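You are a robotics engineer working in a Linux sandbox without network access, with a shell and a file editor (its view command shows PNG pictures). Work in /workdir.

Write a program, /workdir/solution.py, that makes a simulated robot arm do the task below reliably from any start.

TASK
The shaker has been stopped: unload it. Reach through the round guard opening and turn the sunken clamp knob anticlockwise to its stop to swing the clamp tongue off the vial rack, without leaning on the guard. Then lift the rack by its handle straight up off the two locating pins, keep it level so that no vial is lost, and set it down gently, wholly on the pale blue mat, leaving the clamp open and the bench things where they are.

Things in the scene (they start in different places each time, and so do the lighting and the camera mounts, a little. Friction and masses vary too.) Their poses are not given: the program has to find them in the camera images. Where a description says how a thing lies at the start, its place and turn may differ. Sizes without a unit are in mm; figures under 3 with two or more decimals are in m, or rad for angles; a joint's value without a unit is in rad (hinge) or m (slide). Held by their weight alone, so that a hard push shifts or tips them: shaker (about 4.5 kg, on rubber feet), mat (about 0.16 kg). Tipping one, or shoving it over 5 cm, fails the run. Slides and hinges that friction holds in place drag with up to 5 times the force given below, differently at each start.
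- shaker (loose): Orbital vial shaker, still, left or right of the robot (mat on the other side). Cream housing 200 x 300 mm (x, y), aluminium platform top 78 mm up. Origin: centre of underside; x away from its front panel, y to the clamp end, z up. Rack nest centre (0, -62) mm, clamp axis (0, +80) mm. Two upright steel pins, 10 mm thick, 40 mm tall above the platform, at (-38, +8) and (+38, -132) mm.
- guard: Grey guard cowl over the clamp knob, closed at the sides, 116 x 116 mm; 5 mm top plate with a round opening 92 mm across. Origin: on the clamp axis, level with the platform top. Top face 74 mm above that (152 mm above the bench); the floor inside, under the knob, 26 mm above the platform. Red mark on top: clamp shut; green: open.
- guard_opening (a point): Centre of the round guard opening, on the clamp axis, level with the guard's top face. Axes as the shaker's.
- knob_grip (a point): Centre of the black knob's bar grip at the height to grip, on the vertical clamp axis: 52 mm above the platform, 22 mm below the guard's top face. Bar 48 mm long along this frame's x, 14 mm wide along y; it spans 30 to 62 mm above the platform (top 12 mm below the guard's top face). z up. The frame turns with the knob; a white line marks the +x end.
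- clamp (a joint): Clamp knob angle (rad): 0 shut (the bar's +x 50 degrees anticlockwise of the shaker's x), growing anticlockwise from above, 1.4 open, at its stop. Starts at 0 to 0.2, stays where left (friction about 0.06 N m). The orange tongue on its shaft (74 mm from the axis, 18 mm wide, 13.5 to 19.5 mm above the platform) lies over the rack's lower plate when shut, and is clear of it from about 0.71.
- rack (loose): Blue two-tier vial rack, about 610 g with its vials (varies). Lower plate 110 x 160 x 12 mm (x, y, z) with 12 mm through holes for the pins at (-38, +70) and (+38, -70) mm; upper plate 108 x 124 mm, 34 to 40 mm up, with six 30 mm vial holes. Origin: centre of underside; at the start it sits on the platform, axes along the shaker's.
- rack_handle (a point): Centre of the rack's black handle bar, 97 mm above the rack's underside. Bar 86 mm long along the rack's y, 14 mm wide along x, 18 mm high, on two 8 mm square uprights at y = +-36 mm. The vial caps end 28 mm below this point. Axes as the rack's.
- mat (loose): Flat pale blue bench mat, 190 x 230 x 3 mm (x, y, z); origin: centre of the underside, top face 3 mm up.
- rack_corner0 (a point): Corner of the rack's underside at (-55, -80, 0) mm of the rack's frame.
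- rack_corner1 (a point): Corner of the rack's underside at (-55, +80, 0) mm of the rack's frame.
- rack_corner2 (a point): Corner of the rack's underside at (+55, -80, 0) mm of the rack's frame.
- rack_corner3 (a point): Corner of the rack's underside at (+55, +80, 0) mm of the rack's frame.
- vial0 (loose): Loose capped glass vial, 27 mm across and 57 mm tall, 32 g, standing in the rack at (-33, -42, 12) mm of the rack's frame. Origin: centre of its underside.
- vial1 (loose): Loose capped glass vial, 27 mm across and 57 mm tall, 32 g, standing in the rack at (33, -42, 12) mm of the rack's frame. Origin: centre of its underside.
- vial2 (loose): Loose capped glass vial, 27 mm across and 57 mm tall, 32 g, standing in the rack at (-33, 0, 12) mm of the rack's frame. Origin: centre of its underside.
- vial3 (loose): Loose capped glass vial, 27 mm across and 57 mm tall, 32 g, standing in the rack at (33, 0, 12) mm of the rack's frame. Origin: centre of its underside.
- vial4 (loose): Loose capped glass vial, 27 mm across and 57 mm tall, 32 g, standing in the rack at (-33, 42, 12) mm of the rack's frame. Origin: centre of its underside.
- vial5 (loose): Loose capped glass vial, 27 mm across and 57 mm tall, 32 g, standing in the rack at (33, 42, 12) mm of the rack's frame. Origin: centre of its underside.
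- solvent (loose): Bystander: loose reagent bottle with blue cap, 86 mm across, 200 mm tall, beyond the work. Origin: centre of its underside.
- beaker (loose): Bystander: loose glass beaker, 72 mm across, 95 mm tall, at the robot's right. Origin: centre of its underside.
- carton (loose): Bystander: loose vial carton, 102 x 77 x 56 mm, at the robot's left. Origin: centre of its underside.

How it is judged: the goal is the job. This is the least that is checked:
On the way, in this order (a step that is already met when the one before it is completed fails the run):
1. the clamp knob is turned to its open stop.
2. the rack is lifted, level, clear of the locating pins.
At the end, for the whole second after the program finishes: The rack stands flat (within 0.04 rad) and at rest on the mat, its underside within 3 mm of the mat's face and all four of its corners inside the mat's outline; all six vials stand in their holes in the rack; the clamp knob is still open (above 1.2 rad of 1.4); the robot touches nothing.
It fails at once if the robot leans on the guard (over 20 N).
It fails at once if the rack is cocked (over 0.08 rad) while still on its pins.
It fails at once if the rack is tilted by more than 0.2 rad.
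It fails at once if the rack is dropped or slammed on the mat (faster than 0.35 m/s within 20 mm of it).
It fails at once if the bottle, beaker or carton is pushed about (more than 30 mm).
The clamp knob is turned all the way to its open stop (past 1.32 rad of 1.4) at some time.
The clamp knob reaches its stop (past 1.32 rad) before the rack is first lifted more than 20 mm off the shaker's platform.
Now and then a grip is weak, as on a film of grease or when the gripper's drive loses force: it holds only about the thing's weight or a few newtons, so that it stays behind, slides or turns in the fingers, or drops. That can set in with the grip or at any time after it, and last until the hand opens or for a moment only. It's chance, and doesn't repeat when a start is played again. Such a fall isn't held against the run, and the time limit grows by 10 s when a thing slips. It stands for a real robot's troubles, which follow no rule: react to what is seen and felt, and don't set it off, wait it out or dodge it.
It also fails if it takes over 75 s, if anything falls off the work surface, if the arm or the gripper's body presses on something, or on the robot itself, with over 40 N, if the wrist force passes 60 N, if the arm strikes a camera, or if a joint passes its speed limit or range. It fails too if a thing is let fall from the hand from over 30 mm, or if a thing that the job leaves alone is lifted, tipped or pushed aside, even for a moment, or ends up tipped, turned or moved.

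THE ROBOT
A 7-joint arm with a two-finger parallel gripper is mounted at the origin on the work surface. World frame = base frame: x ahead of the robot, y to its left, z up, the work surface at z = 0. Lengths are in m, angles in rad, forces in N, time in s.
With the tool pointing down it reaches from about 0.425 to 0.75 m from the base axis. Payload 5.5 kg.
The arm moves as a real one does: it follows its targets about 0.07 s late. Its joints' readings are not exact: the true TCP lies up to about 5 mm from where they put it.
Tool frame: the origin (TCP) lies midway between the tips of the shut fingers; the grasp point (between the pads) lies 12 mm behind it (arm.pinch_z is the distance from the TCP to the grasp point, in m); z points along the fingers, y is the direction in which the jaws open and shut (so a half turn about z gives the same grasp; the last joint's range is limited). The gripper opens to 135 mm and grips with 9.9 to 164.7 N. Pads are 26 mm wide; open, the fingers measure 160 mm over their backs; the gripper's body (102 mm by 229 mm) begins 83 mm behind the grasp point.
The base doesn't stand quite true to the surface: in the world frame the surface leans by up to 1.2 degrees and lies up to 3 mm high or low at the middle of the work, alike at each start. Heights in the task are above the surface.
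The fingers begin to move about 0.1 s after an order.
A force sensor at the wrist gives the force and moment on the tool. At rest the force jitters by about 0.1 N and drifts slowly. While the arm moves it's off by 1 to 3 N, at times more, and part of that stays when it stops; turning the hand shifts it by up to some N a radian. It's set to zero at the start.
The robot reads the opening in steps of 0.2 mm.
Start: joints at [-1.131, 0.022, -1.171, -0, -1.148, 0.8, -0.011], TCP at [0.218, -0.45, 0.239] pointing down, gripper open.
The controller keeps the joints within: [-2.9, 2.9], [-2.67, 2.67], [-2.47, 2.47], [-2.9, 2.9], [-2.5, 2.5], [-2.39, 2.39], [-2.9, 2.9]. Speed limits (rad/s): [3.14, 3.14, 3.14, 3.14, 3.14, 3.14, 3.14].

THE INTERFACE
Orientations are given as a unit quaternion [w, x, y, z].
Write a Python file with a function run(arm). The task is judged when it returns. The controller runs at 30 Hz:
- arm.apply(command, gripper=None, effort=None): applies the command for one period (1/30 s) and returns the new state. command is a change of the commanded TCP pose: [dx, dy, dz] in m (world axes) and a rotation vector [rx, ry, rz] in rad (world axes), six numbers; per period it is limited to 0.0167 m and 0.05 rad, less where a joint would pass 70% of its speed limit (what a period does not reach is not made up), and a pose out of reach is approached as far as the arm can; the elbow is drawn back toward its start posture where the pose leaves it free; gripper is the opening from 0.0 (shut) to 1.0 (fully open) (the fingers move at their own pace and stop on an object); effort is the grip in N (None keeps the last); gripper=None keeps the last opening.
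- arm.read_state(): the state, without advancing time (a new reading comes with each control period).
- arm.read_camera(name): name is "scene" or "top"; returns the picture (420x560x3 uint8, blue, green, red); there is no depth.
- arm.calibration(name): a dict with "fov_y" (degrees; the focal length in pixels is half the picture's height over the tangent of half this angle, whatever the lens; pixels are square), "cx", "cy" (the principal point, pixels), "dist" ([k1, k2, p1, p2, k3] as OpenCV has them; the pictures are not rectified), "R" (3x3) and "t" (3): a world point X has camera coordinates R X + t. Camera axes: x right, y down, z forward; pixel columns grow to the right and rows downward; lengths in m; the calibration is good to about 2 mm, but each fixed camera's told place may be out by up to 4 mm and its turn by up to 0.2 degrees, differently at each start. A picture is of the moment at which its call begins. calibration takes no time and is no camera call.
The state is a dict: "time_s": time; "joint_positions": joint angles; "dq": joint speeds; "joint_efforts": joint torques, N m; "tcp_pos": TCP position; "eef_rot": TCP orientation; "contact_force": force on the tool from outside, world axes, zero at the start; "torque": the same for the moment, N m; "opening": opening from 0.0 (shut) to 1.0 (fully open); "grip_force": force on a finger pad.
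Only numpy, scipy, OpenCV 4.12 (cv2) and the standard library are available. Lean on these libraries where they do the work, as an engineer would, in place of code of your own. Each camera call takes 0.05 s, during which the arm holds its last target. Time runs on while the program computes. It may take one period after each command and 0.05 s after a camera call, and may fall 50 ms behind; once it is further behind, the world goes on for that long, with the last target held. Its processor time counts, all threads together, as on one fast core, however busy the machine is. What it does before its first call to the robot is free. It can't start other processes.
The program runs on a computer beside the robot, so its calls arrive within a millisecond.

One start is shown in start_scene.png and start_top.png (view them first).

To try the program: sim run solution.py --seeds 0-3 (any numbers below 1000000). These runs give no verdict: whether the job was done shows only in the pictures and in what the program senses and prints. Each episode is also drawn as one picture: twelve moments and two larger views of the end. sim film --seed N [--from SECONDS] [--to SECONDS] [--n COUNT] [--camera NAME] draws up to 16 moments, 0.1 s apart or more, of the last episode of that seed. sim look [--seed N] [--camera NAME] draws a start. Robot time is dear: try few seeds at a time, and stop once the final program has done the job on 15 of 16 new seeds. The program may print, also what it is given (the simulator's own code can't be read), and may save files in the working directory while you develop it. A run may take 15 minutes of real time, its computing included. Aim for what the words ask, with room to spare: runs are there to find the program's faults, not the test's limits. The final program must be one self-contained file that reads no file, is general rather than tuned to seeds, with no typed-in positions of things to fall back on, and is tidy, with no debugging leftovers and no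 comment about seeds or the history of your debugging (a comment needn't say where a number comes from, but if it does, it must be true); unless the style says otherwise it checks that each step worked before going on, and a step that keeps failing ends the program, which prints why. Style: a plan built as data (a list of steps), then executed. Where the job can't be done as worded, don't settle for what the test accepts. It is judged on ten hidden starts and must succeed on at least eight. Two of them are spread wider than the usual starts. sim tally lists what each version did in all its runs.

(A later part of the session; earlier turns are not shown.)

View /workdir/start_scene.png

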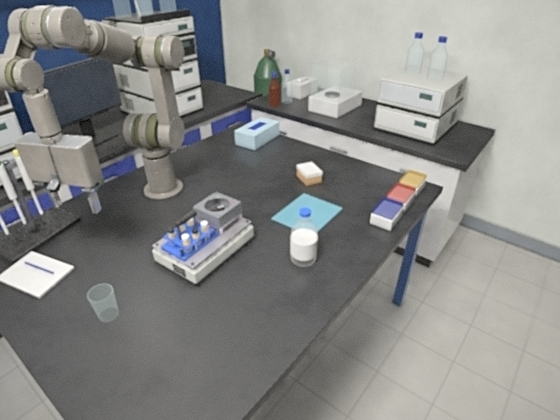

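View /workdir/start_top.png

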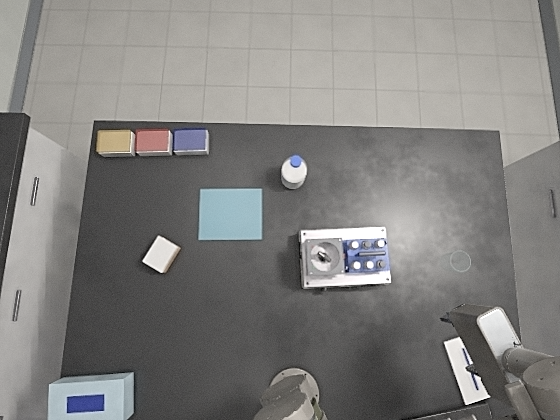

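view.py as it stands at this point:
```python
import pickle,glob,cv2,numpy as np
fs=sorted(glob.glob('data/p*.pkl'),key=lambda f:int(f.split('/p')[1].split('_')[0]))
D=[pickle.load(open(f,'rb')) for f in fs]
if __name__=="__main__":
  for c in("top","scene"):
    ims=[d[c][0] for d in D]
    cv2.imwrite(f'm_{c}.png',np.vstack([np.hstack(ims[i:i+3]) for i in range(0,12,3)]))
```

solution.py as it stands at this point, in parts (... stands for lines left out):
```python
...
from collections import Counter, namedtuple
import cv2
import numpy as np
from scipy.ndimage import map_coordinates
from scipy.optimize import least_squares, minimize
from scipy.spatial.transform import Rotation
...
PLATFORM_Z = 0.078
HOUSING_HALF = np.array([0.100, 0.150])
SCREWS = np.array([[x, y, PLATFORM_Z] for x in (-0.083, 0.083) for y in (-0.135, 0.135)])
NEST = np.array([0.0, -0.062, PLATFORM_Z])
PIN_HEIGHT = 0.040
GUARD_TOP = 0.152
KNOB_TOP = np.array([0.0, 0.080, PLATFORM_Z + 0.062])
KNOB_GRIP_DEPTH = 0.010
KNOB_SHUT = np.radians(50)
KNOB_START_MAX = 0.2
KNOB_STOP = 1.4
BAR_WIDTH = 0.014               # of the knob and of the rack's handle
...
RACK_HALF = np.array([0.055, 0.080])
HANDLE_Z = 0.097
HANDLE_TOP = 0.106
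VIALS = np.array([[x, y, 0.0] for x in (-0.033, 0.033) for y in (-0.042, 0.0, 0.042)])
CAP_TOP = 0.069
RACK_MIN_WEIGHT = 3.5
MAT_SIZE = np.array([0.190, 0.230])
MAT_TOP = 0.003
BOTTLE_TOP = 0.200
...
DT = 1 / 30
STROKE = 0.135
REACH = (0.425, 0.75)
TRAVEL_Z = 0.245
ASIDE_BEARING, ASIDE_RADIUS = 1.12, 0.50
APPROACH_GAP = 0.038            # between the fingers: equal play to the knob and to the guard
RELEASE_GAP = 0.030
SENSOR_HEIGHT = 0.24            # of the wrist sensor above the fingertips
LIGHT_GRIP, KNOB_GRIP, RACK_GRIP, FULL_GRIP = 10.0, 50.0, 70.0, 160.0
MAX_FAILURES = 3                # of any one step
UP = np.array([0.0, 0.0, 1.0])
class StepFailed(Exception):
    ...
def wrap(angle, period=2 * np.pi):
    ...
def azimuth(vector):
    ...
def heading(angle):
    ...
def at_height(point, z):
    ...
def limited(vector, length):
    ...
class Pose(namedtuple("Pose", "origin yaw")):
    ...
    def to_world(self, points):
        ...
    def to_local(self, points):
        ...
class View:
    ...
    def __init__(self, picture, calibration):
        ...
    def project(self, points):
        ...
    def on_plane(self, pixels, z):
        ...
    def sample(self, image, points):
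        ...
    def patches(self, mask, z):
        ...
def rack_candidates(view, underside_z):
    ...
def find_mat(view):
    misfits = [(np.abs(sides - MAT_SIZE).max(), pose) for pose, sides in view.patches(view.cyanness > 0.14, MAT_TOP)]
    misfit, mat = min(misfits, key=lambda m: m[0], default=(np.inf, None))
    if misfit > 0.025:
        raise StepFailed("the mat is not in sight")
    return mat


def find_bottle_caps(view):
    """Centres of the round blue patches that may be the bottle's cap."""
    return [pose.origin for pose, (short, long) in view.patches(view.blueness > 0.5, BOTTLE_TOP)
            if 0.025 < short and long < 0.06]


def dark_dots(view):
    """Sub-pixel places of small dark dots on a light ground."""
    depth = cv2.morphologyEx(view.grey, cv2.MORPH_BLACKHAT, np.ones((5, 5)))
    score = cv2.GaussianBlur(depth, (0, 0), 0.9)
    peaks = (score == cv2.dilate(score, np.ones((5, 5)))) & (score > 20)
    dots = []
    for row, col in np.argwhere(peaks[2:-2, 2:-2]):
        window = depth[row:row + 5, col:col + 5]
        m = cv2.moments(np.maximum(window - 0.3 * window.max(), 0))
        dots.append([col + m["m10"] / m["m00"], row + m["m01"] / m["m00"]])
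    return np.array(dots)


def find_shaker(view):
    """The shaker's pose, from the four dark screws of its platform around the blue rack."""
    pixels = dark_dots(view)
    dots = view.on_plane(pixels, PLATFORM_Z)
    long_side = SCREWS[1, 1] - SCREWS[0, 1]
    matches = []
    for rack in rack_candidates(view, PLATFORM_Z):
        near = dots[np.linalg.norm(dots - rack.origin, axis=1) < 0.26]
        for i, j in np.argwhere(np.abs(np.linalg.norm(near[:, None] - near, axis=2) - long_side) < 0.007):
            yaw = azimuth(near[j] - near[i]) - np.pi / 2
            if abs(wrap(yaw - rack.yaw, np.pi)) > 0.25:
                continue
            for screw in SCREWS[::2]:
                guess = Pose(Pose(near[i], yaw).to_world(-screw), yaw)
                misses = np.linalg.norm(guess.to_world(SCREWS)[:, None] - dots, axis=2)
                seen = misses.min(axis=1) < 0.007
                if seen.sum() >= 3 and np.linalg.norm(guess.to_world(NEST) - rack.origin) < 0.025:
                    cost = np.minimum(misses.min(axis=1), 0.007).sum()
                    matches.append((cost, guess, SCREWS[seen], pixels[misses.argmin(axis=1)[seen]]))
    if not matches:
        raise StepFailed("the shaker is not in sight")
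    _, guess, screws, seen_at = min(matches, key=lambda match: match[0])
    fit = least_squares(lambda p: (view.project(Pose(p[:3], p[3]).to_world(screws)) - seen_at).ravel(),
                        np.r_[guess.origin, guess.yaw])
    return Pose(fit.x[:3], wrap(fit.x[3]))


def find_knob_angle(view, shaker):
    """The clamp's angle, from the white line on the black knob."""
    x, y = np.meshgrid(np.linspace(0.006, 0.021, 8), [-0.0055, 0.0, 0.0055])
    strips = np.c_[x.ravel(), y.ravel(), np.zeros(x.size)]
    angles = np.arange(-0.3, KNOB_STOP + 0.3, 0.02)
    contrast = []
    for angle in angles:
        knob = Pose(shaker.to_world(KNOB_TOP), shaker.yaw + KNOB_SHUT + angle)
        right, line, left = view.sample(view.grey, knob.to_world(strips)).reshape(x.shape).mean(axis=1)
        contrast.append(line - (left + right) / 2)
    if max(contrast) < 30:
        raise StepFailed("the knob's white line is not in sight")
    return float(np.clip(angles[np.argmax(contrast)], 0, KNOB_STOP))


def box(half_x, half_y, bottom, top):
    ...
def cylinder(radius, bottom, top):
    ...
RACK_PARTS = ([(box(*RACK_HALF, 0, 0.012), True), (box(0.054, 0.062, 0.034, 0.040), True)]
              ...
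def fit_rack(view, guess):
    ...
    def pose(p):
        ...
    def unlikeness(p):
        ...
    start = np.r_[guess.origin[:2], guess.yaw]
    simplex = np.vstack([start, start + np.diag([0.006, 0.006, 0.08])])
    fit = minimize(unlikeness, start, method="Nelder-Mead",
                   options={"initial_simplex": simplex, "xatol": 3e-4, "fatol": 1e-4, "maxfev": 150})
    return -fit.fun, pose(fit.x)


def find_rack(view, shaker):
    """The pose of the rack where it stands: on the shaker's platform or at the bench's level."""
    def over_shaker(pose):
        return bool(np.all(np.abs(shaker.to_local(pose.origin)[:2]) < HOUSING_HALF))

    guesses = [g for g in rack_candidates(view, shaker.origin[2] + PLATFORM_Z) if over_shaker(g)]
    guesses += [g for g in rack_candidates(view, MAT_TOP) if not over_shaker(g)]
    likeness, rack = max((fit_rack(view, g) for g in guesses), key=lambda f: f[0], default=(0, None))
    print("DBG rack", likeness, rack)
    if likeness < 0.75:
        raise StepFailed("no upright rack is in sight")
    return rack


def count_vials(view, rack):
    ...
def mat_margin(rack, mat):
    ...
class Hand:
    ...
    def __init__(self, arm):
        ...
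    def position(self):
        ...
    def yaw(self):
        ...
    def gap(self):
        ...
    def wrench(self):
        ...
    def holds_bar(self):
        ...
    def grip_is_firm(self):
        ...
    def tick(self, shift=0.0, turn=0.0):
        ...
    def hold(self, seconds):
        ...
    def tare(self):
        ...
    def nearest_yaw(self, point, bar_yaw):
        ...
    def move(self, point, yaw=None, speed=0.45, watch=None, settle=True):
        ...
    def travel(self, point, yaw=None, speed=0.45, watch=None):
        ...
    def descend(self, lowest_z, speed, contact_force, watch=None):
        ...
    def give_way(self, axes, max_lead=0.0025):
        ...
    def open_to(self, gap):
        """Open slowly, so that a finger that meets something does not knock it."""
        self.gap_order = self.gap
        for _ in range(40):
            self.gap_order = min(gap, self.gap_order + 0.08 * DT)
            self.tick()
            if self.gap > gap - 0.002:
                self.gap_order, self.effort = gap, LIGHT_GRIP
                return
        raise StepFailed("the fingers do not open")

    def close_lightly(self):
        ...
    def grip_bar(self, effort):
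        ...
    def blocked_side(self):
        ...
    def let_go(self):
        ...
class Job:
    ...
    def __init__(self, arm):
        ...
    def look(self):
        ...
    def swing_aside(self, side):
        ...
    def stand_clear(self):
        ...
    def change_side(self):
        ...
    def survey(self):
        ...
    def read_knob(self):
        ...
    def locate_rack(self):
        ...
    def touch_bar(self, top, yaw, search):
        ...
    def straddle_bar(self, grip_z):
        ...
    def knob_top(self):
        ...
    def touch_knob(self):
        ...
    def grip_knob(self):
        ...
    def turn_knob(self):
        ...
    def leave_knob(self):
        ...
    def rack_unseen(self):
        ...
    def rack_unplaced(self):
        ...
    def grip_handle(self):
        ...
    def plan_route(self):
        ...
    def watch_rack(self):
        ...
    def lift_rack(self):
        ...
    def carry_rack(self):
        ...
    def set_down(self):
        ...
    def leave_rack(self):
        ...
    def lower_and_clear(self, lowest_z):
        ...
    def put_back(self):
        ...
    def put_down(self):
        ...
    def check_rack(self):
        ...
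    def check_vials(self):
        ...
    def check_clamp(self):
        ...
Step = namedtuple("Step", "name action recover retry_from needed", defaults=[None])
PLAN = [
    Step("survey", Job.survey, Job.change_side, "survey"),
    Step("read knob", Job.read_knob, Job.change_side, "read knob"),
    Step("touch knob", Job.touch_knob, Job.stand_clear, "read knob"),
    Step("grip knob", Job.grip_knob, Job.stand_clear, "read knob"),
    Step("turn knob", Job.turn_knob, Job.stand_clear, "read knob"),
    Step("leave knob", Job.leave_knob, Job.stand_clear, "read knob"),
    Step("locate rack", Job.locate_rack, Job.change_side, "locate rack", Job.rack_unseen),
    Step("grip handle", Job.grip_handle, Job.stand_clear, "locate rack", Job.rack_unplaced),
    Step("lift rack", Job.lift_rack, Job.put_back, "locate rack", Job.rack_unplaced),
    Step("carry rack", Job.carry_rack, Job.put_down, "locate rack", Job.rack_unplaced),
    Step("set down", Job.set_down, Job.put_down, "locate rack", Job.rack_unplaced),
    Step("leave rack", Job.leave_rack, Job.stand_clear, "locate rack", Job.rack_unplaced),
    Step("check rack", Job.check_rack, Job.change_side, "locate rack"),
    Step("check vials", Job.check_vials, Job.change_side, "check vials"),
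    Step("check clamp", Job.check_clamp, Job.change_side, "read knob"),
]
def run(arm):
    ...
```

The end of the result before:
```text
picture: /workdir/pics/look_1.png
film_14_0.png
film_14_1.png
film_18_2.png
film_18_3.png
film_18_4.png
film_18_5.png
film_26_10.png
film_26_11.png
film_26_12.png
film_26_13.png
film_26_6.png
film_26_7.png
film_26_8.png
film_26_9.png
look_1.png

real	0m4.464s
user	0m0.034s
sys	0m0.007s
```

```bash
cd /workdir; python3 - <<'E'
s=open('solution.py').read()
a="        self.gap_order = self.gap\n        for _ in range(40):"
assert a in s
s=s.replace(a,"        gap, self.gap_order = max(gap, self.gap), self.gap\n        for _ in range(40):")
open('solution.py','w').write(s)
E
mkdir -p looks; for i in $(seq 100 159); do p=$(sim look --seed $i --camera top | awk '{print $2}'); mv $p looks/$i.png; done
cat > t4.py <<'E'
from view import *
from solution import *
np.set_printoptions(precision=3,suppress=True,linewidth=200)
cal=dict(D[0]['top_cal']); C=np.mean([-d['top_cal']['R'].T@d['top_cal']['t'] for d in D],0)
cal['R']=Rotation.from_matrix([d['top_cal']['R'] for d in D]).mean().as_matrix(); cal['t']=-cal['R']@C
for f in sorted(glob.glob('looks/*.png')):
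    im=cv2.imread(f); assert im.shape==(420,560,3),im.shape
    v=View(im,cal)
    try:
        s=find_shaker(v); m=find_mat(v); a=find_knob_angle(v,s)
        pts=m.to_world(np.array([[x,y,0] for x in np.linspace(-.085,.085,9) for y in np.linspace(-.1,.1,9)]))
        ring=m.to_world(np.array([[x,y,0] for x in (-.11,0,.11) for y in (-.13,.13)]))
        print(f,s.origin,'%.2f'%s.yaw,m.origin[:2],'%.2f knob %.2f'%(m.yaw,a),'cy %.2f %.2f'%(v.sample(v.cyanness,pts).min(),v.sample(v.cyanness,ring).max()),[ (c[:2],round(np.linalg.norm((c-m.origin)[:2]),2)) for c in find_bottle_caps(v)],[ p[1] for p in v.patches(cv2.morphologyEx((v.blueness > 0.5).astype(np.uint8), cv2.MORPH_CLOSE, np.ones((5, 5))),.103) if np.linalg.norm(p[0].origin-s.to_world(NEST))<.05])
    except StepFailed as e: print(f,'FAIL',e)
E
python3 t4.py | sed 's/array//g;s/np.float64//g'
```

```text
looks/100.png [0.564 0.139 0.001] -0.20 [ 0.464 -0.223] 0.27 knob 0.30 cy 0.14 0.01 [(([0.737, 0.026]), (0.37))] [([0.112, 0.164])]
looks/101.png FAIL the shaker is not in sight
looks/102.png [ 0.6    0.197 -0.018] -0.07 [ 0.491 -0.109] 0.05 knob 0.22 cy 0.09 -0.01 [(([ 0.772, -0.063]), (0.28))] [([0.11 , 0.157])]
looks/103.png [ 0.56  -0.216  0.009] 0.28 [0.573 0.288] 0.12 knob 0.00 cy 0.15 -0.01 [(([ 0.599, -0.256]), (0.54)), (([ 0.776, -0.008]), (0.36))] [([0.111, 0.153])]
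looks/104.png FAIL the mat is not in sight
looks/105.png [0.514 0.263 0.011] -0.00 [ 0.61  -0.201] 0.01 knob 0.10 cy 0.16 0.02 [(([0.538, 0.216]), (0.42)), (([ 0.781, -0.071]), (0.21))] [([0.111, 0.171])]
looks/106.png [ 0.536 -0.204  0.012] 0.02 [0.599 0.094] -0.15 knob 0.28 cy 0.14 0.01 [(([ 0.558, -0.26 ]), (0.36)), (([0.778, 0.127]), (0.18))] [([0.112, 0.157])]
looks/107.png [ 0.631  0.204 -0.013] 0.13 [ 0.646 -0.112] 0.30 knob 0.16 cy 0.15 0.00 [(([ 0.797, -0.004]), (0.19))] [([0.114, 0.159])]
looks/108.png [0.57  0.142 0.019] -0.09 [ 0.433 -0.324] 0.22 knob 0.06 cy 0.17 0.02 [(([0.587, 0.059]), (0.41)), (([0.589, 0.094]), (0.45)), (([ 0.736, -0.048]), (0.41))] [([0.114, 0.168])]
looks/109.png [ 0.445 -0.311  0.001] -0.10 [0.464 0.287] -0.00 knob 0.10 cy 0.16 -0.00 [(([ 0.763, -0.061]), (0.46))] [([0.108, 0.142])]
looks/110.png [ 0.524 -0.083  0.018] 0.01 [0.562 0.286] 0.14 knob 0.28 cy 0.15 -0.00 [(([0.745, 0.075]), (0.28))] [([0.109, 0.154])]
looks/111.png [ 0.547  0.12  -0.006] 0.10 [ 0.449 -0.246] 0.31 knob 0.26 cy 0.13 -0.02 [(([0.778, 0.018]), (0.42))] [([0.111, 0.161])]
looks/112.png [0.541 0.178 0.004] -0.25 [ 0.493 -0.272] -0.15 knob 0.18 cy 0.15 -0.01 [(([0.551, 0.127]), (0.4)), (([ 0.811, -0.04 ]), (0.39))] [([0.111, 0.164])]
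looks/113.png [ 0.495  0.173 -0.012] 0.06 [ 0.55  -0.183] -0.19 knob 0.16 cy 0.15 0.01 [(([0.745, 0.051]), (0.3))] [([0.109, 0.162])]
looks/114.png FAIL the knob's white line is not in sight
looks/115.png [ 0.604 -0.098 -0.009] -0.01 [0.6   0.265] -0.03 knob 1.14 cy 0.14 0.02 [(([ 0.785, -0.016]), (0.34))] [([0.117, 0.163])]
looks/116.png [0.537 0.197 0.026] 0.26 [ 0.658 -0.171] 0.07 knob 0.36 cy 0.14 0.05 [(([ 0.821, -0.077]), (0.19))] [([0.115, 0.164])]
looks/117.png [0.444 0.276 0.004] -0.06 [ 0.487 -0.299] -0.05 knob 0.04 cy 0.14 -0.01 [(([ 0.784, -0.056]), (0.38))] [([0.111, 0.164])]
looks/118.png FAIL the knob's white line is not in sight
looks/119.png [0.537 0.157 0.015] -0.17 [ 0.564 -0.305] -0.28 knob 0.26 cy 0.16 0.04 [(([ 0.788, -0.009]), (0.37))] [([0.113, 0.163])]
looks/120.png [ 0.573  0.253 -0.003] 0.10 [ 0.492 -0.218] -0.05 knob 0.04 cy 0.13 -0.01 [(([ 0.777, -0.058]), (0.33))] [([0.113, 0.161])]
looks/121.png [ 0.498  0.265 -0.004] 0.06 [ 0.408 -0.108] -0.04 knob 0.08 cy 0.16 0.01 [(([0.524, 0.217]), (0.34)), (([ 0.713, -0.049]), (0.31))] [([0.11 , 0.171])]
looks/122.png [ 0.578  0.265 -0.02 ] -0.11 [ 0.563 -0.226] -0.23 knob 0.12 cy 0.15 0.03 [(([ 0.748, -0.024]), (0.27))] [([0.107, 0.155])]
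looks/123.png [ 0.511 -0.191 -0.005] -0.15 [0.564 0.122] -0.13 knob 0.20 cy 0.13 -0.01 [(([ 0.521, -0.256]), (0.38)), (([ 0.78 , -0.021]), (0.26))] [([0.112, 0.152])]
looks/124.png FAIL the knob's white line is not in sight
looks/125.png [0.643 0.068 0.013] -0.13 [ 0.622 -0.312] 0.26 knob 0.30 cy 0.16 0.04 [(([0.655, 0.022]), (0.34)), (([0.85, 0.11]), (0.48))] [([0.116, 0.162])]
looks/126.png [ 0.468  0.202 -0.013] 0.26 [ 0.427 -0.205] 0.28 knob 0.18 cy 0.14 -0.01 [(([ 0.769, -0.001]), (0.4))] [([0.109, 0.155])]
looks/127.png [ 0.44   0.211 -0.001] 0.20 [ 0.417 -0.123] 0.19 knob 0.10 cy 0.15 0.00 [(([0.713, 0.071]), (0.35))] [([0.109, 0.161])]
looks/128.png [ 0.539 -0.236 -0.001] -0.04 [0.638 0.246] 0.22 knob 0.36 cy 0.15 -0.01 [(([ 0.756, -0.014]), (0.29))] [([0.108, 0.151])]
looks/129.png [ 0.489 -0.172  0.015] 0.23 [0.411 0.115] -0.05 knob 0.18 cy 0.15 0.00 [(([0.769, 0.057]), (0.36))] [([0.108, 0.156])]
looks/130.png [ 0.497 -0.151 -0.008] -0.05 [0.433 0.223] 0.01 knob 0.10 cy 0.13 -0.01 [(([0.771, 0.009]), (0.4))] [([0.11 , 0.152])]
looks/131.png [ 0.557  0.182 -0.008] -0.18 [ 0.529 -0.271] 0.04 knob 0.30 cy 0.13 -0.01 [(([0.807, 0.003]), (0.39))] [([0.112, 0.162])]
looks/132.png FAIL the mat is not in sight
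looks/133.png [ 0.49   0.127 -0.017] 0.06 [ 0.588 -0.166] 0.25 knob 0.22 cy 0.15 0.01 [(([ 0.778, -0.079]), (0.21))] [([0.111, 0.158])]
looks/134.png [ 0.618 -0.062  0.008] 0.16 [0.546 0.321] 0.11 knob 0.12 cy 0.15 -0.01 [(([ 0.648, -0.126]), (0.46)), (([0.806, 0.087]), (0.35))] [([0.111, 0.148])]
looks/135.png [ 0.446  0.254 -0.002] 0.26 [ 0.462 -0.219] 0.02 knob 0.04 cy 0.15 -0.00 [(([0.749, 0.034]), (0.38))] [([0.11 , 0.162])]
looks/136.png [0.592 0.284 0.014] -0.05 [ 0.574 -0.115] -0.16 knob 0.42 cy 0.14 0.01 [(([0.818, 0.088]), (0.32))] [([0.114, 0.175])]
looks/137.png [ 0.491  0.053 -0.009] 0.09 [ 0.439 -0.312] -0.07 knob 0.12 cy 0.16 -0.00 [(([ 0.806, -0.058]), (0.45))] [([0.108, 0.157])]
looks/138.png [ 0.467  0.203 -0.009] 0.25 [ 0.44  -0.156] -0.18 knob 0.16 cy 0.15 0.02 [(([0.796, 0.08 ]), (0.43))] [([0.11 , 0.159])]
looks/139.png [ 0.512  0.123 -0.01 ] -0.23 [ 0.614 -0.221] -0.18 knob 0.28 cy 0.15 0.00 [(([ 0.763, -0.011]), (0.26))] [([0.11 , 0.163])]
looks/140.png [0.619 0.162 0.023] -0.13 [ 0.411 -0.275] -0.16 knob 0.10 cy 0.16 -0.00 [(([0.788, 0.009]), (0.47))] [([0.113, 0.163])]
looks/141.png FAIL the knob's white line is not in sight
looks/142.png FAIL the shaker is not in sight
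looks/143.png FAIL the mat is not in sight
looks/144.png [ 0.491 -0.191  0.013] -0.18 [0.419 0.215] 0.22 knob 0.20 cy 0.14 0.01 [(([ 0.5  , -0.257]), (0.48)), (([ 0.769, -0.009]), (0.42))] [([0.112, 0.152])]
looks/145.png [0.555 0.115 0.013] -0.17 [ 0.402 -0.287] 0.13 knob 0.06 cy 0.15 0.01 [(([ 0.762, -0.072]), (0.42))] [([0.114, 0.167])]
looks/146.png [0.496 0.095 0.012] -0.07 [ 0.621 -0.229] 0.15 knob 0.02 cy 0.16 0.01 [(([ 0.78 , -0.038]), (0.25))] [([0.112, 0.159])]
looks/147.png [ 0.483 -0.312  0.006] 0.04 [0.497 0.179] 0.14 knob 0.16 cy 0.15 -0.00 [(([0.758, 0.117]), (0.27))] [([0.007, 0.017]), ([0.101, 0.14 ])]
looks/148.png [ 0.544 -0.165  0.015] 0.12 [0.408 0.215] -0.13 knob 0.22 cy 0.15 -0.00 [(([ 0.769, -0.118]), (0.49))] [([0.112, 0.155])]
looks/149.png FAIL the mat is not in sight
looks/150.png [0.517 0.289 0.018] -0.09 [ 0.526 -0.242] -0.25 knob 0.18 cy 0.15 0.00 [(([ 0.809, -0.031]), (0.35))] [([0.112, 0.163])]
looks/151.png [ 0.418 -0.221 -0.012] 0.07 [0.506 0.139] 0.22 knob 0.20 cy 0.12 0.02 [(([0.724, 0.03 ]), (0.24))] [([0.106, 0.147])]
looks/152.png [ 0.526 -0.283  0.012] 0.05 [0.581 0.107] -0.04 knob 0.30 cy 0.13 -0.01 [(([ 0.552, -0.34 ]), (0.45)), (([ 0.75 , -0.059]), (0.24))] [([0.11 , 0.149])]
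looks/153.png [ 0.617  0.175 -0.008] 0.17 [ 0.522 -0.191] 0.04 knob 0.22 cy 0.14 0.01 [(([0.646, 0.104]), (0.32)), (([ 0.799, -0.04 ]), (0.31))] [([0.113, 0.158])]
looks/154.png [0.473 0.316 0.007] -0.16 [ 0.544 -0.157] 0.23 knob 0.00 cy 0.15 0.00 [(([ 0.734, -0.06 ]), (0.21))] [([0.11 , 0.164])]
looks/155.png [0.587 0.229 0.02 ] 0.07 [ 0.468 -0.101] 0.22 knob 0.06 cy 0.15 -0.00 [(([ 0.768, -0.035]), (0.31))] [([0.115, 0.163])]
looks/156.png [ 0.609 -0.2    0.001] -0.18 [0.414 0.239] 0.17 knob 0.16 cy 0.15 -0.01 [(([0.774, 0.073]), (0.4))] [([0.112, 0.152])]
looks/157.png [ 0.506 -0.143 -0.   ] -0.15 [0.382 0.315] 0.13 knob 0.18 cy 0.10 -0.01 [(([ 0.745, -0.067]), (0.53))] [([0.112, 0.155])]
looks/158.png [ 0.46  -0.231  0.028] 0.06 [0.585 0.199] 0.30 knob 0.08 cy 0.12 0.02 [(([0.764, 0.025]), (0.25))] [([0.109, 0.153])]
looks/159.png [ 0.473 -0.174  0.007] -0.09 [0.576 0.12 ] 0.26 knob 0.30 cy 0.14 0.01 [(([ 0.708, -0.044]), (0.21))] [([0.112, 0.157])]
```

```bash
cd /workdir; python3 - <<'E'
from view import *
from solution import *
ims=[cv2.imread(f'looks/{i}.png') for i in (101,104,114,115,118,124,132,141,142,143,149,102)]
cv2.imwrite('m.png',np.vstack([np.hstack(ims[i:i+3]) for i in range(0,12,3)]))
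for d in D:
    v=View(np.mean(d['top'][:3],0),d['top_cal']); m=find_mat(v)
    pts=m.to_world(np.array([[x,y,0] for x in np.linspace(-.085,.085,9) for y in np.linspace(-.1,.1,9)]))
    c=v.sample(v.cyanness,pts); print(c.min(),np.median(c))
E
```

View /workdir/m.png

```text
0.15556559 0.17122571
0.14843267 0.16408864
0.16347587 0.17810452
0.15546563 0.17564201
0.13776845 0.15888111
0.14512928 0.16015683
0.15101732 0.16463397
0.15107423 0.16050687
0.14011438 0.15985462
0.14584108 0.16453135
0.14157808 0.15653631
0.14031295 0.15792139
```

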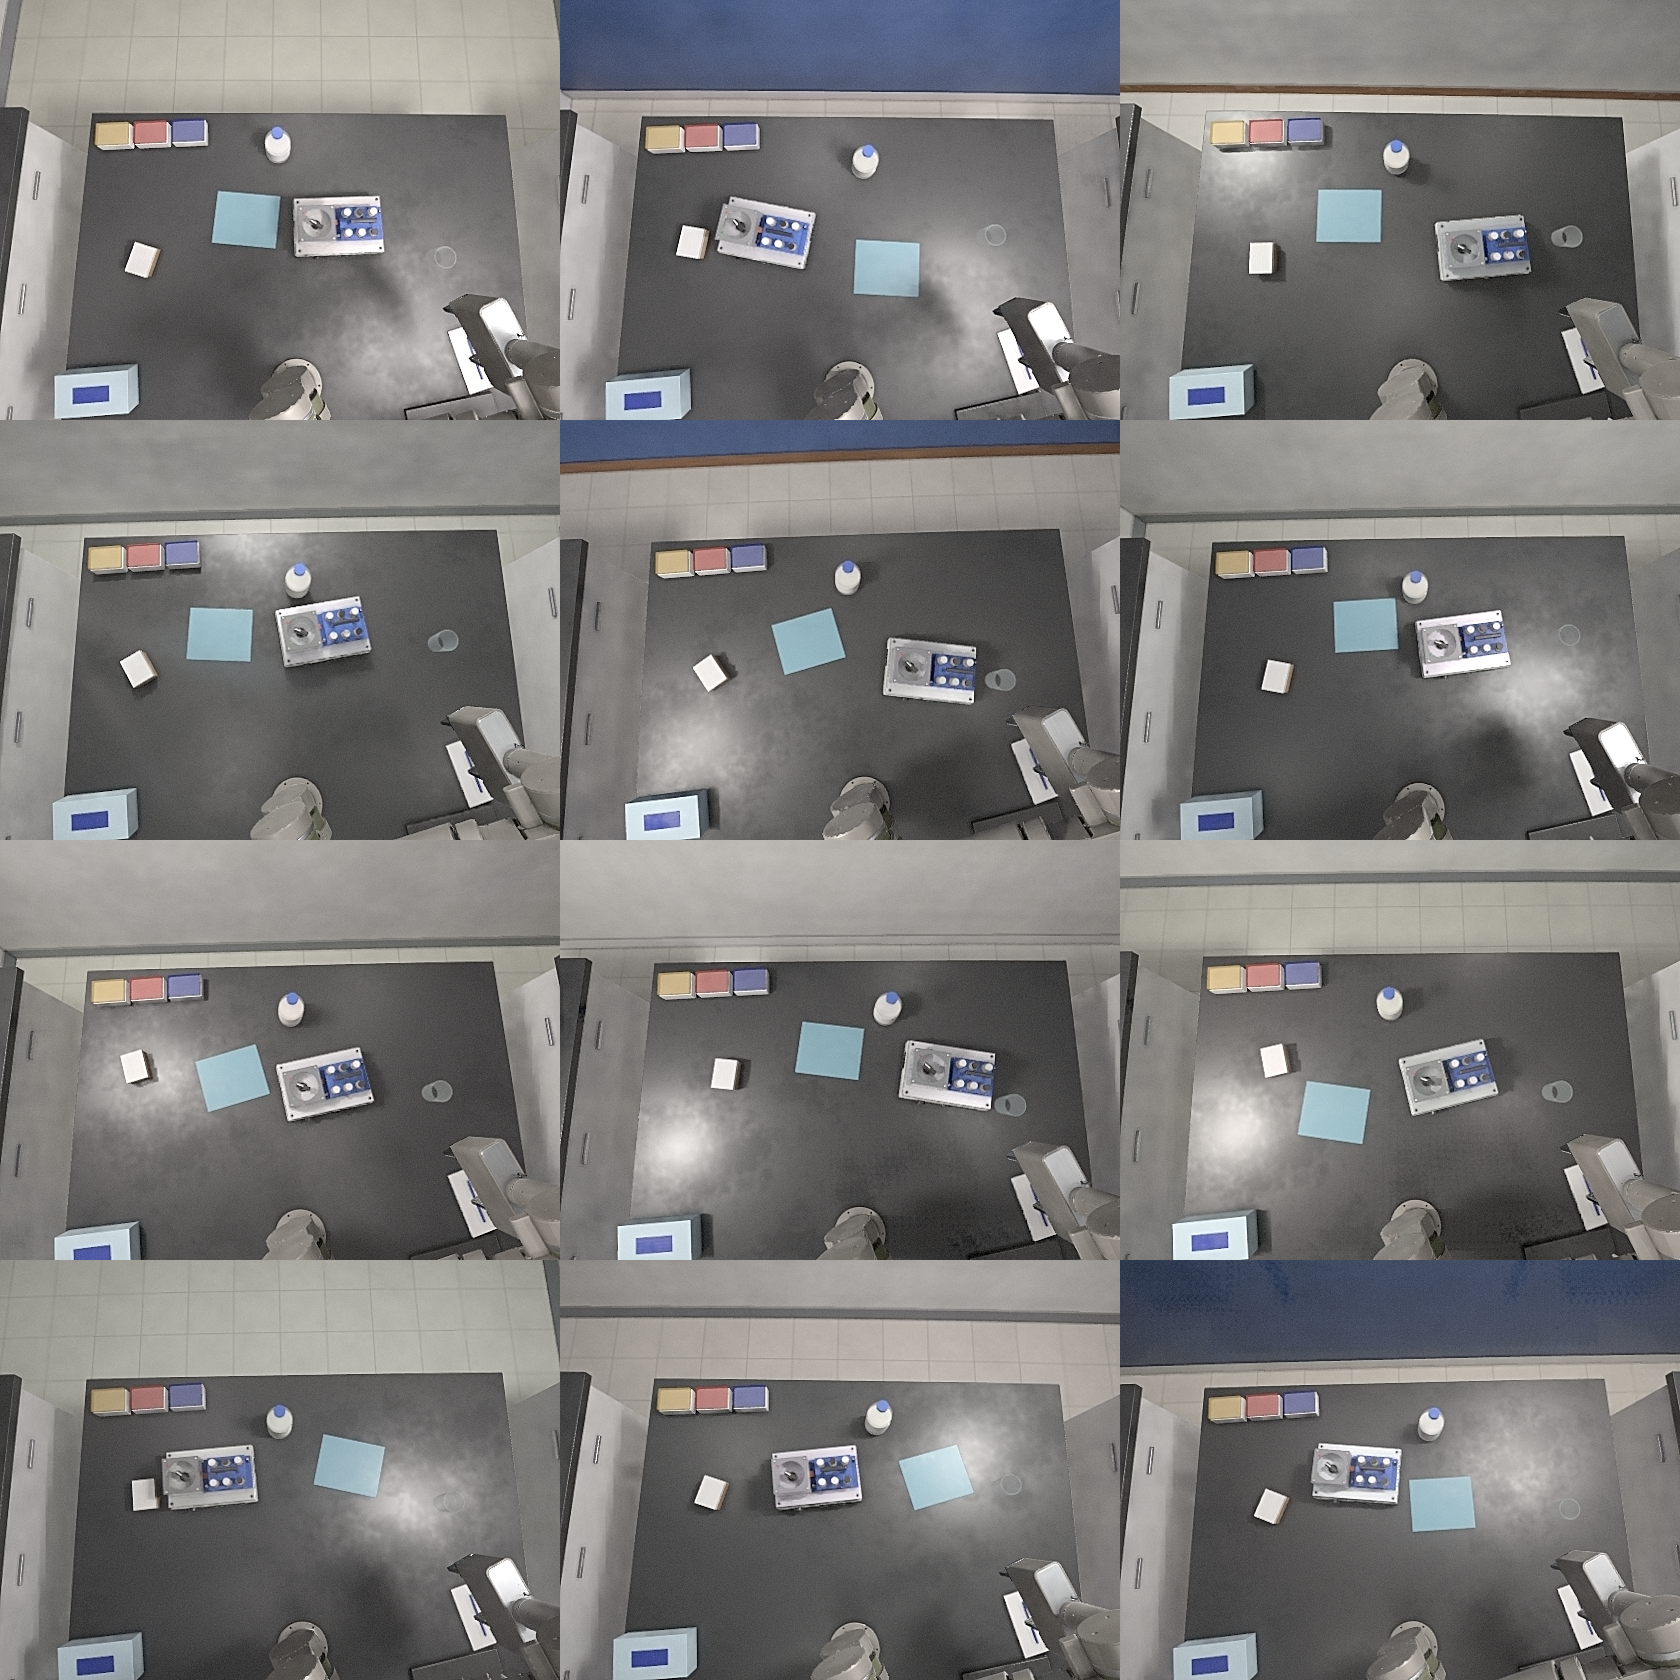

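```bash
cd /workdir; python3 - <<'E'
s=open('solution.py').read()
def R(a,b):
    global s
    assert s.count(a)==1,a
    s=s.replace(a,b)
R("""    misfits = [(np.abs(sides - MAT_SIZE).max(), pose) for pose, sides in view.patches(view.cyanness > 0.14, MAT_TOP)]
""","""    \"\"\"The pale blue patch of the mat's size. Glare washes its colour out, so several levels are tried.\"\"\"
    tint = cv2.GaussianBlur(view.cyanness, (0, 0), 0.8)
    misfits = [(np.abs(sides - MAT_SIZE).max(), pose)
               for level in (0.04, 0.06, 0.08, 0.10, 0.13) for pose, sides in view.patches(tint > level, MAT_TOP)]
""")
i=s.index("def dark_dots"); j=s.index("def find_knob_angle")
s=s[:i]+s[j:]
new='''def dark_dots(view):
    """Sub-pixel places of small dark dots with lighter ground all around them."""
    ring = np.ones((5, 5), np.uint8)
    ring[1:4, 1:4] = 0
    contrast = cv2.erode(view.grey, ring) - view.grey
    peaks = (contrast == cv2.dilate(contrast, np.ones((5, 5)))) & (contrast > 12)
    dots = []
    for row, col in np.argwhere(peaks[2:-2, 2:-2]):
        window = view.grey[row:row + 5, col:col + 5]
        depth = np.median(window[ring > 0]) - window
        m = cv2.moments(np.maximum(depth - 0.3 * depth.max(), 0))
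        dots.append([col + m["m10"] / m["m00"], row + m["m01"] / m["m00"]])
    return np.array(dots)


def find_shaker(view):
    """The shaker's pose, from the dark screws at its platform's corners. The rack in its nest shows
    where to look for them, but for a half turn."""
    dots = dark_dots(view)
    found = []
    for candidate in rack_candidates(view, PLATFORM_Z):
        likeness, rack = fit_rack(view, candidate)
        for yaw in (rack.yaw, rack.yaw + np.pi):
            guess = Pose(Pose(rack.origin, yaw).to_world(-NEST), yaw)
            misses = np.linalg.norm(view.project(guess.to_world(SCREWS))[:, None] - dots, axis=2)
            seen = misses.min(axis=1) < 3
            if likeness < 0.6 or seen.sum() < 3:
                continue
            screws, seen_at = SCREWS[seen], dots[misses.argmin(axis=1)[seen]]
            fit = least_squares(lambda p: (view.project(Pose(p[:3], p[3]).to_world(screws)) - seen_at).ravel(),
                                np.r_[guess.origin, yaw])
            print("DBG screws", seen.sum(), misses.min(axis=1).max().round(2), np.abs(fit.fun).max().round(2), round(likeness, 2))
            if np.abs(fit.fun).max() < 1.0:
                found.append((seen.sum() + likeness, Pose(fit.x[:3], wrap(fit.x[3]))))
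    if not found:
        raise StepFailed("the shaker is not in sight")
    return max(found, key=lambda f: f[0])[1]


'''
R("def find_rack(view",new+"def find_rack(view")
R("""    if max(contrast) < 30:""","""    print("DBG line", round(max(contrast)))
    if max(contrast) < 20:""")
open('solution.py','w').write(s)
t=open('t4.py').read()
t=t[:t.index("for f in")]+'''
items=[(f,cv2.imread(f),cal) for f in sorted(glob.glob('looks/*.png'))]+[('D',np.mean(d['top'][:3],0),d['top_cal']) for d in D]
for f,im,c in items:
    v=View(im,c)
    try:
        s=find_shaker(v); m=find_mat(v); a=find_knob_angle(v,s)
        mis=[min([np.abs(p[1]-MAT_SIZE).max() for p in v.patches(cv2.GaussianBlur(v.cyanness,(0,0),.8)>l,.003)]) for l in (.04,.06,.08,.1,.13)]
        print('##',f,s.origin,'%.2f'%s.yaw,m.origin[:2],'%.2f knob %.2f'%(m.yaw,a),np.array(mis)*1000//1)
    except StepFailed as e: print('##',f,'FAIL',e)
'''
open('t4.py','w').write(t)
E
python3 t4.py | awk '/^DBG/{printf "%s ",$0;next}{print}' | sed 's/DBG//g'
```

```text
 screws 4 0.66 0.12 0.94  line 112 ## looks/100.png [ 0.564  0.139 -0.   ] -0.20 [ 0.464 -0.223] 0.27 knob 0.32 [20. 16. 12.  8. 10.]
 screws 4 2.09 0.35 0.9  line 127 ## looks/101.png [ 0.549 -0.152  0.04 ] 0.04 [0.582 0.167] -0.08 knob 0.34 [19. 17. 13. 10.  7.]
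 screws 4 1.29 0.2 0.93  line 106 ## looks/102.png [ 0.6    0.197 -0.019] -0.07 [ 0.493 -0.11 ] 0.06 knob 0.22 [12.  7.  3.  5. 18.]
 screws 4 1.3 0.16 0.86  line 84 ## looks/103.png [ 0.565 -0.2    0.026] 0.20 [0.573 0.288] 0.12 knob 0.30 [19. 16. 12.  9.  8.]
 screws 4 0.92 0.17 0.92  line 164 ## looks/104.png [0.526 0.298 0.013] -0.18 [ 0.408 -0.125] -0.06 knob 0.08 [14. 11.  6.  3. 17.]
 screws 4 0.57 0.17 0.92  line 116 ## looks/105.png [0.514 0.263 0.008] -0.00 [ 0.611 -0.202] 0.02 knob 0.12 [24. 21. 18. 13.  5.]
 screws 4 0.88 0.36 0.86  line 133 ## looks/106.png [ 0.537 -0.204  0.012] 0.02 [0.6   0.094] -0.15 knob 0.28 [19. 14. 11.  8. 10.]
 screws 4 1.11 0.17 0.94  line 122 ## looks/107.png [ 0.631  0.204 -0.014] 0.13 [ 0.646 -0.112] 0.31 knob 0.16 [17. 14. 11.  7. 11.]
 screws 4 0.94 0.19 0.93  line 140 ## looks/108.png [0.57  0.142 0.018] -0.09 [ 0.435 -0.328] 0.22 knob 0.06 [25. 22. 19. 16.  6.]
 screws 4 0.67 0.09 0.83  line 106 ## looks/109.png [ 0.445 -0.311  0.   ] -0.10 [0.464 0.288] -0.02 knob 0.10 [20. 15. 13.  8.  7.]
 screws 4 0.91 0.23 0.9  line 142 ## looks/110.png [ 0.524 -0.083  0.018] 0.01 [0.561 0.287] 0.13 knob 0.28 [18. 14. 11.  8.  8.]
 screws 4 0.75 0.09 0.94  line 121 ## looks/111.png [ 0.547  0.12  -0.006] 0.10 [ 0.45  -0.246] 0.31 knob 0.26 [15. 12.  7.  4. 14.]
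 screws 4 0.51 0.12 0.94  line 145 ## looks/112.png [0.541 0.178 0.003] -0.25 [ 0.493 -0.272] -0.15 knob 0.18 [20. 17. 14. 10.  7.]
 screws 4 0.97 0.1 0.94  line 138 ## looks/113.png [ 0.495  0.173 -0.013] 0.06 [ 0.55  -0.181] -0.18 knob 0.16 [20. 16. 12.  7. 10.]
 screws 4 1.95 0.39 0.86  line 138 ## looks/114.png [ 0.475 -0.238  0.035] 0.09 [0.596 0.23 ] 0.01 knob 0.36 [20. 15. 12.  8.  7.]
 screws 4 1.65 0.19 0.9  line 140 ## looks/115.png [ 0.601 -0.102  0.033] 0.19 [0.598 0.265] -0.02 knob 0.28 [29. 19. 13.  8. 10.]
 screws 4 1.4 0.17 0.94  line 82 ## looks/116.png [0.537 0.197 0.026] 0.26 [ 0.659 -0.171] 0.06 knob 0.36 [31. 24. 19. 16.  5.]
 screws 4 0.46 0.25 0.94  line 134 ## looks/117.png [0.444 0.277 0.004] -0.06 [ 0.485 -0.299] -0.05 knob 0.06 [18. 15. 10.  9. 12.]
 screws 4 1.3 0.38 0.86  line 111 ## looks/118.png [ 0.466 -0.266  0.024] -0.11 [0.577 0.159] 0.30 knob 0.32 [17. 14. 11.  9.  9.]
 screws 4 1.4 0.29 0.94  line 107 ## looks/119.png [0.537 0.157 0.015] -0.17 [ 0.564 -0.309] -0.28 knob 0.26 [29. 25. 22. 19.  7.]
 screws 4 0.54 0.06 0.94  line 98 ## looks/120.png [ 0.573  0.253 -0.003] 0.10 [ 0.493 -0.217] -0.05 knob 0.06 [15. 10.  8.  3. 16.]
 screws 4 0.54 0.14 0.93  line 127 ## looks/121.png [ 0.498  0.265 -0.006] 0.06 [ 0.404 -0.109] -0.04 knob 0.08 [21. 18. 14. 11.  0.]
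 screws 4 1.35 0.1 0.92  line 102 ## looks/122.png [ 0.579  0.265 -0.021] -0.11 [ 0.56  -0.226] -0.23 knob 0.12 [25. 18. 15. 10.  8.]
 screws 4 0.63 0.12 0.89  line 145 ## looks/123.png [ 0.511 -0.191 -0.005] -0.15 [0.564 0.122] -0.13 knob 0.20 [13.  9.  6.  2. 14.]
 screws 4 2.2 0.28 0.88  line 123 ## looks/124.png [ 0.557 -0.168  0.038] 0.14 [0.636 0.171] 0.07 knob 0.44 [19. 16. 12. 10.  8.]
 screws 4 0.8 0.11 0.94  line 108 ## looks/125.png [0.643 0.068 0.012] -0.13 [ 0.623 -0.313] 0.27 knob 0.30 [29. 24. 21. 18. 13.]
 screws 4 1.16 0.11 0.94  line 115 ## looks/126.png [ 0.468  0.202 -0.014] 0.26 [ 0.427 -0.205] 0.28 knob 0.20 [16. 13. 10.  6. 11.]
 screws 4 0.27 0.09 0.94  line 109 ## looks/127.png [ 0.44   0.211 -0.001] 0.20 [ 0.416 -0.123] 0.19 knob 0.12 [17. 14. 10.  6. 10.]
 screws 4 0.9 0.26 0.86  line 97 ## looks/128.png [ 0.539 -0.236 -0.001] -0.04 [0.637 0.246] 0.22 knob 0.36 [18. 15. 11.  7. 11.]
 screws 4 0.75 0.37 0.88  line 133 ## looks/129.png [ 0.489 -0.172  0.014] 0.23 [0.412 0.116] -0.05 knob 0.18 [22. 15. 12.  9.  9.]
 screws 4 0.99 0.17 0.87  line 148 ## looks/130.png [ 0.497 -0.151 -0.009] -0.05 [0.433 0.222] 0.01 knob 0.10 [12.  6.  3.  3. 16.]
 screws 4 0.85 0.23 0.94  line 115 ## looks/131.png [ 0.557  0.182 -0.008] -0.18 [ 0.529 -0.272] 0.04 knob 0.30 [19. 17. 13.  7. 10.]
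 screws 4 0.92 0.17 0.91  line 167 ## looks/132.png [ 0.491 -0.109  0.016] 0.23 [0.517 0.214] 0.28 knob 0.10 [12.  9.  5.  3. 19.]
 screws 4 1.9 0.22 0.91  line 135 ## looks/133.png [ 0.49   0.127 -0.017] 0.06 [ 0.588 -0.166] 0.25 knob 0.22 [21. 18. 14. 11.  8.]
 screws 4 0.79 0.15 0.89  line 128 ## looks/134.png [ 0.618 -0.062  0.008] 0.16 [0.545 0.32 ] 0.12 knob 0.12 [18. 14. 10.  7.  9.]
 screws 4 0.7 0.17 0.93  line 130 ## looks/135.png [ 0.446  0.254 -0.002] 0.26 [ 0.462 -0.218] 0.02 knob 0.04 [19. 15. 12.  8. 11.]
 screws 4 1.48 0.26 0.92  line 97 ## looks/136.png [0.592 0.284 0.014] -0.05 [ 0.574 -0.115] -0.16 knob 0.42 [22. 17. 13.  9.  8.]
 screws 4 0.94 0.14 0.93  line 135 ## looks/137.png [ 0.491  0.053 -0.009] 0.09 [ 0.44  -0.312] -0.07 knob 0.12 [18. 14. 11.  8.  8.]
 screws 4 0.72 0.12 0.94  line 127 ## looks/138.png [ 0.467  0.203 -0.009] 0.25 [ 0.44  -0.156] -0.18 knob 0.16 [20. 16. 12.  8. 10.]
 screws 4 0.82 0.16 0.95  line 133 ## looks/139.png [ 0.512  0.122 -0.011] -0.23 [ 0.614 -0.221] -0.19 knob 0.28 [19. 15. 13.  9.  8.]
 screws 4 1.72 0.18 0.94  line 115 ## looks/140.png [0.619 0.162 0.023] -0.13 [ 0.408 -0.274] -0.16 knob 0.10 [20. 17. 14. 10.  8.]
 screws 4 2.45 0.43 0.84  line 116 ## looks/141.png [ 0.518 -0.322  0.043] -0.15 [0.618 0.08 ] -0.12 knob 0.34 [21. 18. 15. 12.  6.]
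 screws 4 1.64 0.24 0.88  line 148 ## looks/142.png [ 0.512 -0.12   0.035] 0.25 [0.391 0.274] -0.13 knob 0.26 [17. 13.  9.  2. 17.]
 screws 4 1.26 0.22 0.94  line 113 ## looks/143.png [0.58  0.283 0.022] 0.10 [ 0.641 -0.212] -0.20 knob 0.16 [23. 19. 15.  6. 50.]
 screws 4 1.08 0.11 0.9  line 104 ## looks/144.png [ 0.491 -0.191  0.013] -0.18 [0.42  0.213] 0.22 knob 0.20 [18. 14. 11.  5. 11.]
 screws 4 0.8 0.21 0.94  line 132 ## looks/145.png [0.555 0.115 0.012] -0.17 [ 0.402 -0.29 ] 0.14 knob 0.06 [23. 21. 18. 14.  5.]
 screws 4 0.7 0.09 0.94  line 132 ## looks/146.png [0.496 0.095 0.011] -0.07 [ 0.62  -0.231] 0.15 knob 0.02 [23. 18. 15. 11.  4.]
 screws 4 0.93 0.17 0.81  line 113 ## looks/147.png [ 0.483 -0.312  0.006] 0.04 [0.496 0.179] 0.14 knob 0.16 [16. 12.  9.  5. 12.]
 screws 4 0.97 0.23 0.87  line 143 ## looks/148.png [ 0.544 -0.165  0.015] 0.12 [0.404 0.214] -0.12 knob 0.22 [17. 14. 11.  8.  6.]
 screws 4 0.44 0.18 0.94  line 142 ## looks/149.png [ 0.584  0.128 -0.   ] 0.11 [ 0.597 -0.308] 0.32 knob 0.12 [ 13.   9.   3.  10. 116.]
 screws 4 1.46 0.14 0.94  line 128 ## looks/150.png [0.517 0.289 0.018] -0.09 [ 0.526 -0.242] -0.25 knob 0.18 [20. 17. 13.  9.  8.]
 screws 4 1.09 0.21 0.87  line 149 ## looks/151.png [ 0.418 -0.221 -0.012] 0.07 [0.506 0.138] 0.22 knob 0.20 [18. 13.  9.  4. 14.]
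 screws 4 0.93 0.2 0.84  line 141 ## looks/152.png [ 0.526 -0.283  0.012] 0.05 [0.581 0.108] -0.04 knob 0.30 [16. 12.  9.  3. 15.]
 screws 4 0.61 0.11 0.95  line 110 ## looks/153.png [ 0.617  0.175 -0.008] 0.17 [ 0.523 -0.19 ] 0.04 knob 0.24 [15. 12.  7.  4. 14.]
 screws 4 0.66 0.08 0.94  line 138 ## looks/154.png [0.473 0.316 0.006] -0.16 [ 0.544 -0.153] 0.23 knob 0.00 [20. 16. 13.  9.  8.]
 screws 4 1.33 0.09 0.93  line 128 ## looks/155.png [0.587 0.229 0.02 ] 0.07 [ 0.467 -0.1  ] 0.22 knob 0.06 [20. 17. 14. 11.  7.]
 screws 4 0.55 0.41 0.89  line 122 ## looks/156.png [ 0.609 -0.2   -0.   ] -0.17 [0.414 0.24 ] 0.17 knob 0.16 [14. 11.  8.  5. 11.]
 screws 4 0.23 0.14 0.9  line 140 ## looks/157.png [ 0.506 -0.143 -0.   ] -0.15 [0.382 0.315] 0.13 knob 0.18 [15. 11.  7.  2. 14.]
 screws 4 1.46 0.27 0.84  line 128 ## looks/158.png [ 0.46  -0.231  0.027] 0.06 [0.586 0.197] 0.30 knob 0.12 [21. 15. 11.  7. 12.]
 screws 4 0.86 0.26 0.88  line 140 ## looks/159.png [ 0.473 -0.174  0.006] -0.09 [0.575 0.119] 0.26 knob 0.30 [13. 11.  7.  4. 13.]
 screws 4 0.62 0.09 0.83  line 141 ## D [ 0.421 -0.291  0.006] 0.22 [0.599 0.314] -0.06 knob 0.20 [18. 14. 10.  8. 10.]
 screws 4 0.48 0.09 0.95  line 113 ## D [0.603 0.121 0.001] -0.24 [ 0.525 -0.246] 0.14 knob 0.32 [18. 15. 12.  9.  9.]
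 screws 4 0.69 0.17 0.93  line 143 ## D [ 0.471  0.3   -0.001] -0.20 [ 0.59  -0.207] -0.27 knob 0.06 [21. 18. 15. 11.  2.]
 screws 4 0.43 0.12 0.88  line 132 ## D [ 0.517 -0.207  0.007] -0.11 [0.577 0.116] -0.27 knob 0.32 [19. 16. 13.  9.  3.]
 screws 4 0.53 0.13 0.95  line 98 ## D [ 0.63   0.142 -0.005] -0.21 [ 0.496 -0.249] -0.20 knob 0.16 [17. 13. 10.  5. 12.]
 screws 4 0.6 0.15 0.89  line 146 ## D [ 0.455 -0.172  0.009] 0.04 [0.401 0.239] -0.21 knob 0.16 [16. 12.  9.  5. 11.]
 screws 4 0.36 0.06 0.94  line 127 ## D [ 0.497  0.197 -0.003] -0.06 [ 0.591 -0.154] -0.09 knob 0.18 [22. 19. 14. 11.  9.]
 screws 4 0.38 0.12 0.94  line 108 ## D [ 0.527  0.209 -0.003] 0.14 [ 0.491 -0.309] -0.07 knob 0.10 [18. 16. 11.  9.  9.]
 screws 4 0.67 0.16 0.86  line 144 ## D [ 0.453 -0.26   0.008] -0.13 [0.495 0.327] 0.19 knob 0.28 [15. 12.  8.  3. 13.]
 screws 4 0.48 0.17 0.81  line 146 ## D [ 0.437 -0.289  0.01 ] 0.14 [0.621 0.194] 0.26 knob 0.22 [16. 13. 10.  6. 11.]
 screws 4 0.44 0.09 0.94  line 126 ## D [ 0.615  0.199 -0.005] -0.18 [ 0.46  -0.125] 0.20 knob 0.12 [18. 14. 10.  5. 12.]
 screws 4 0.54 0.07 0.95  line 124 ## D [ 0.498  0.15  -0.002] -0.23 [ 0.383 -0.255] -0.22 knob 0.24 [17. 13. 10.  6. 11.]
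```

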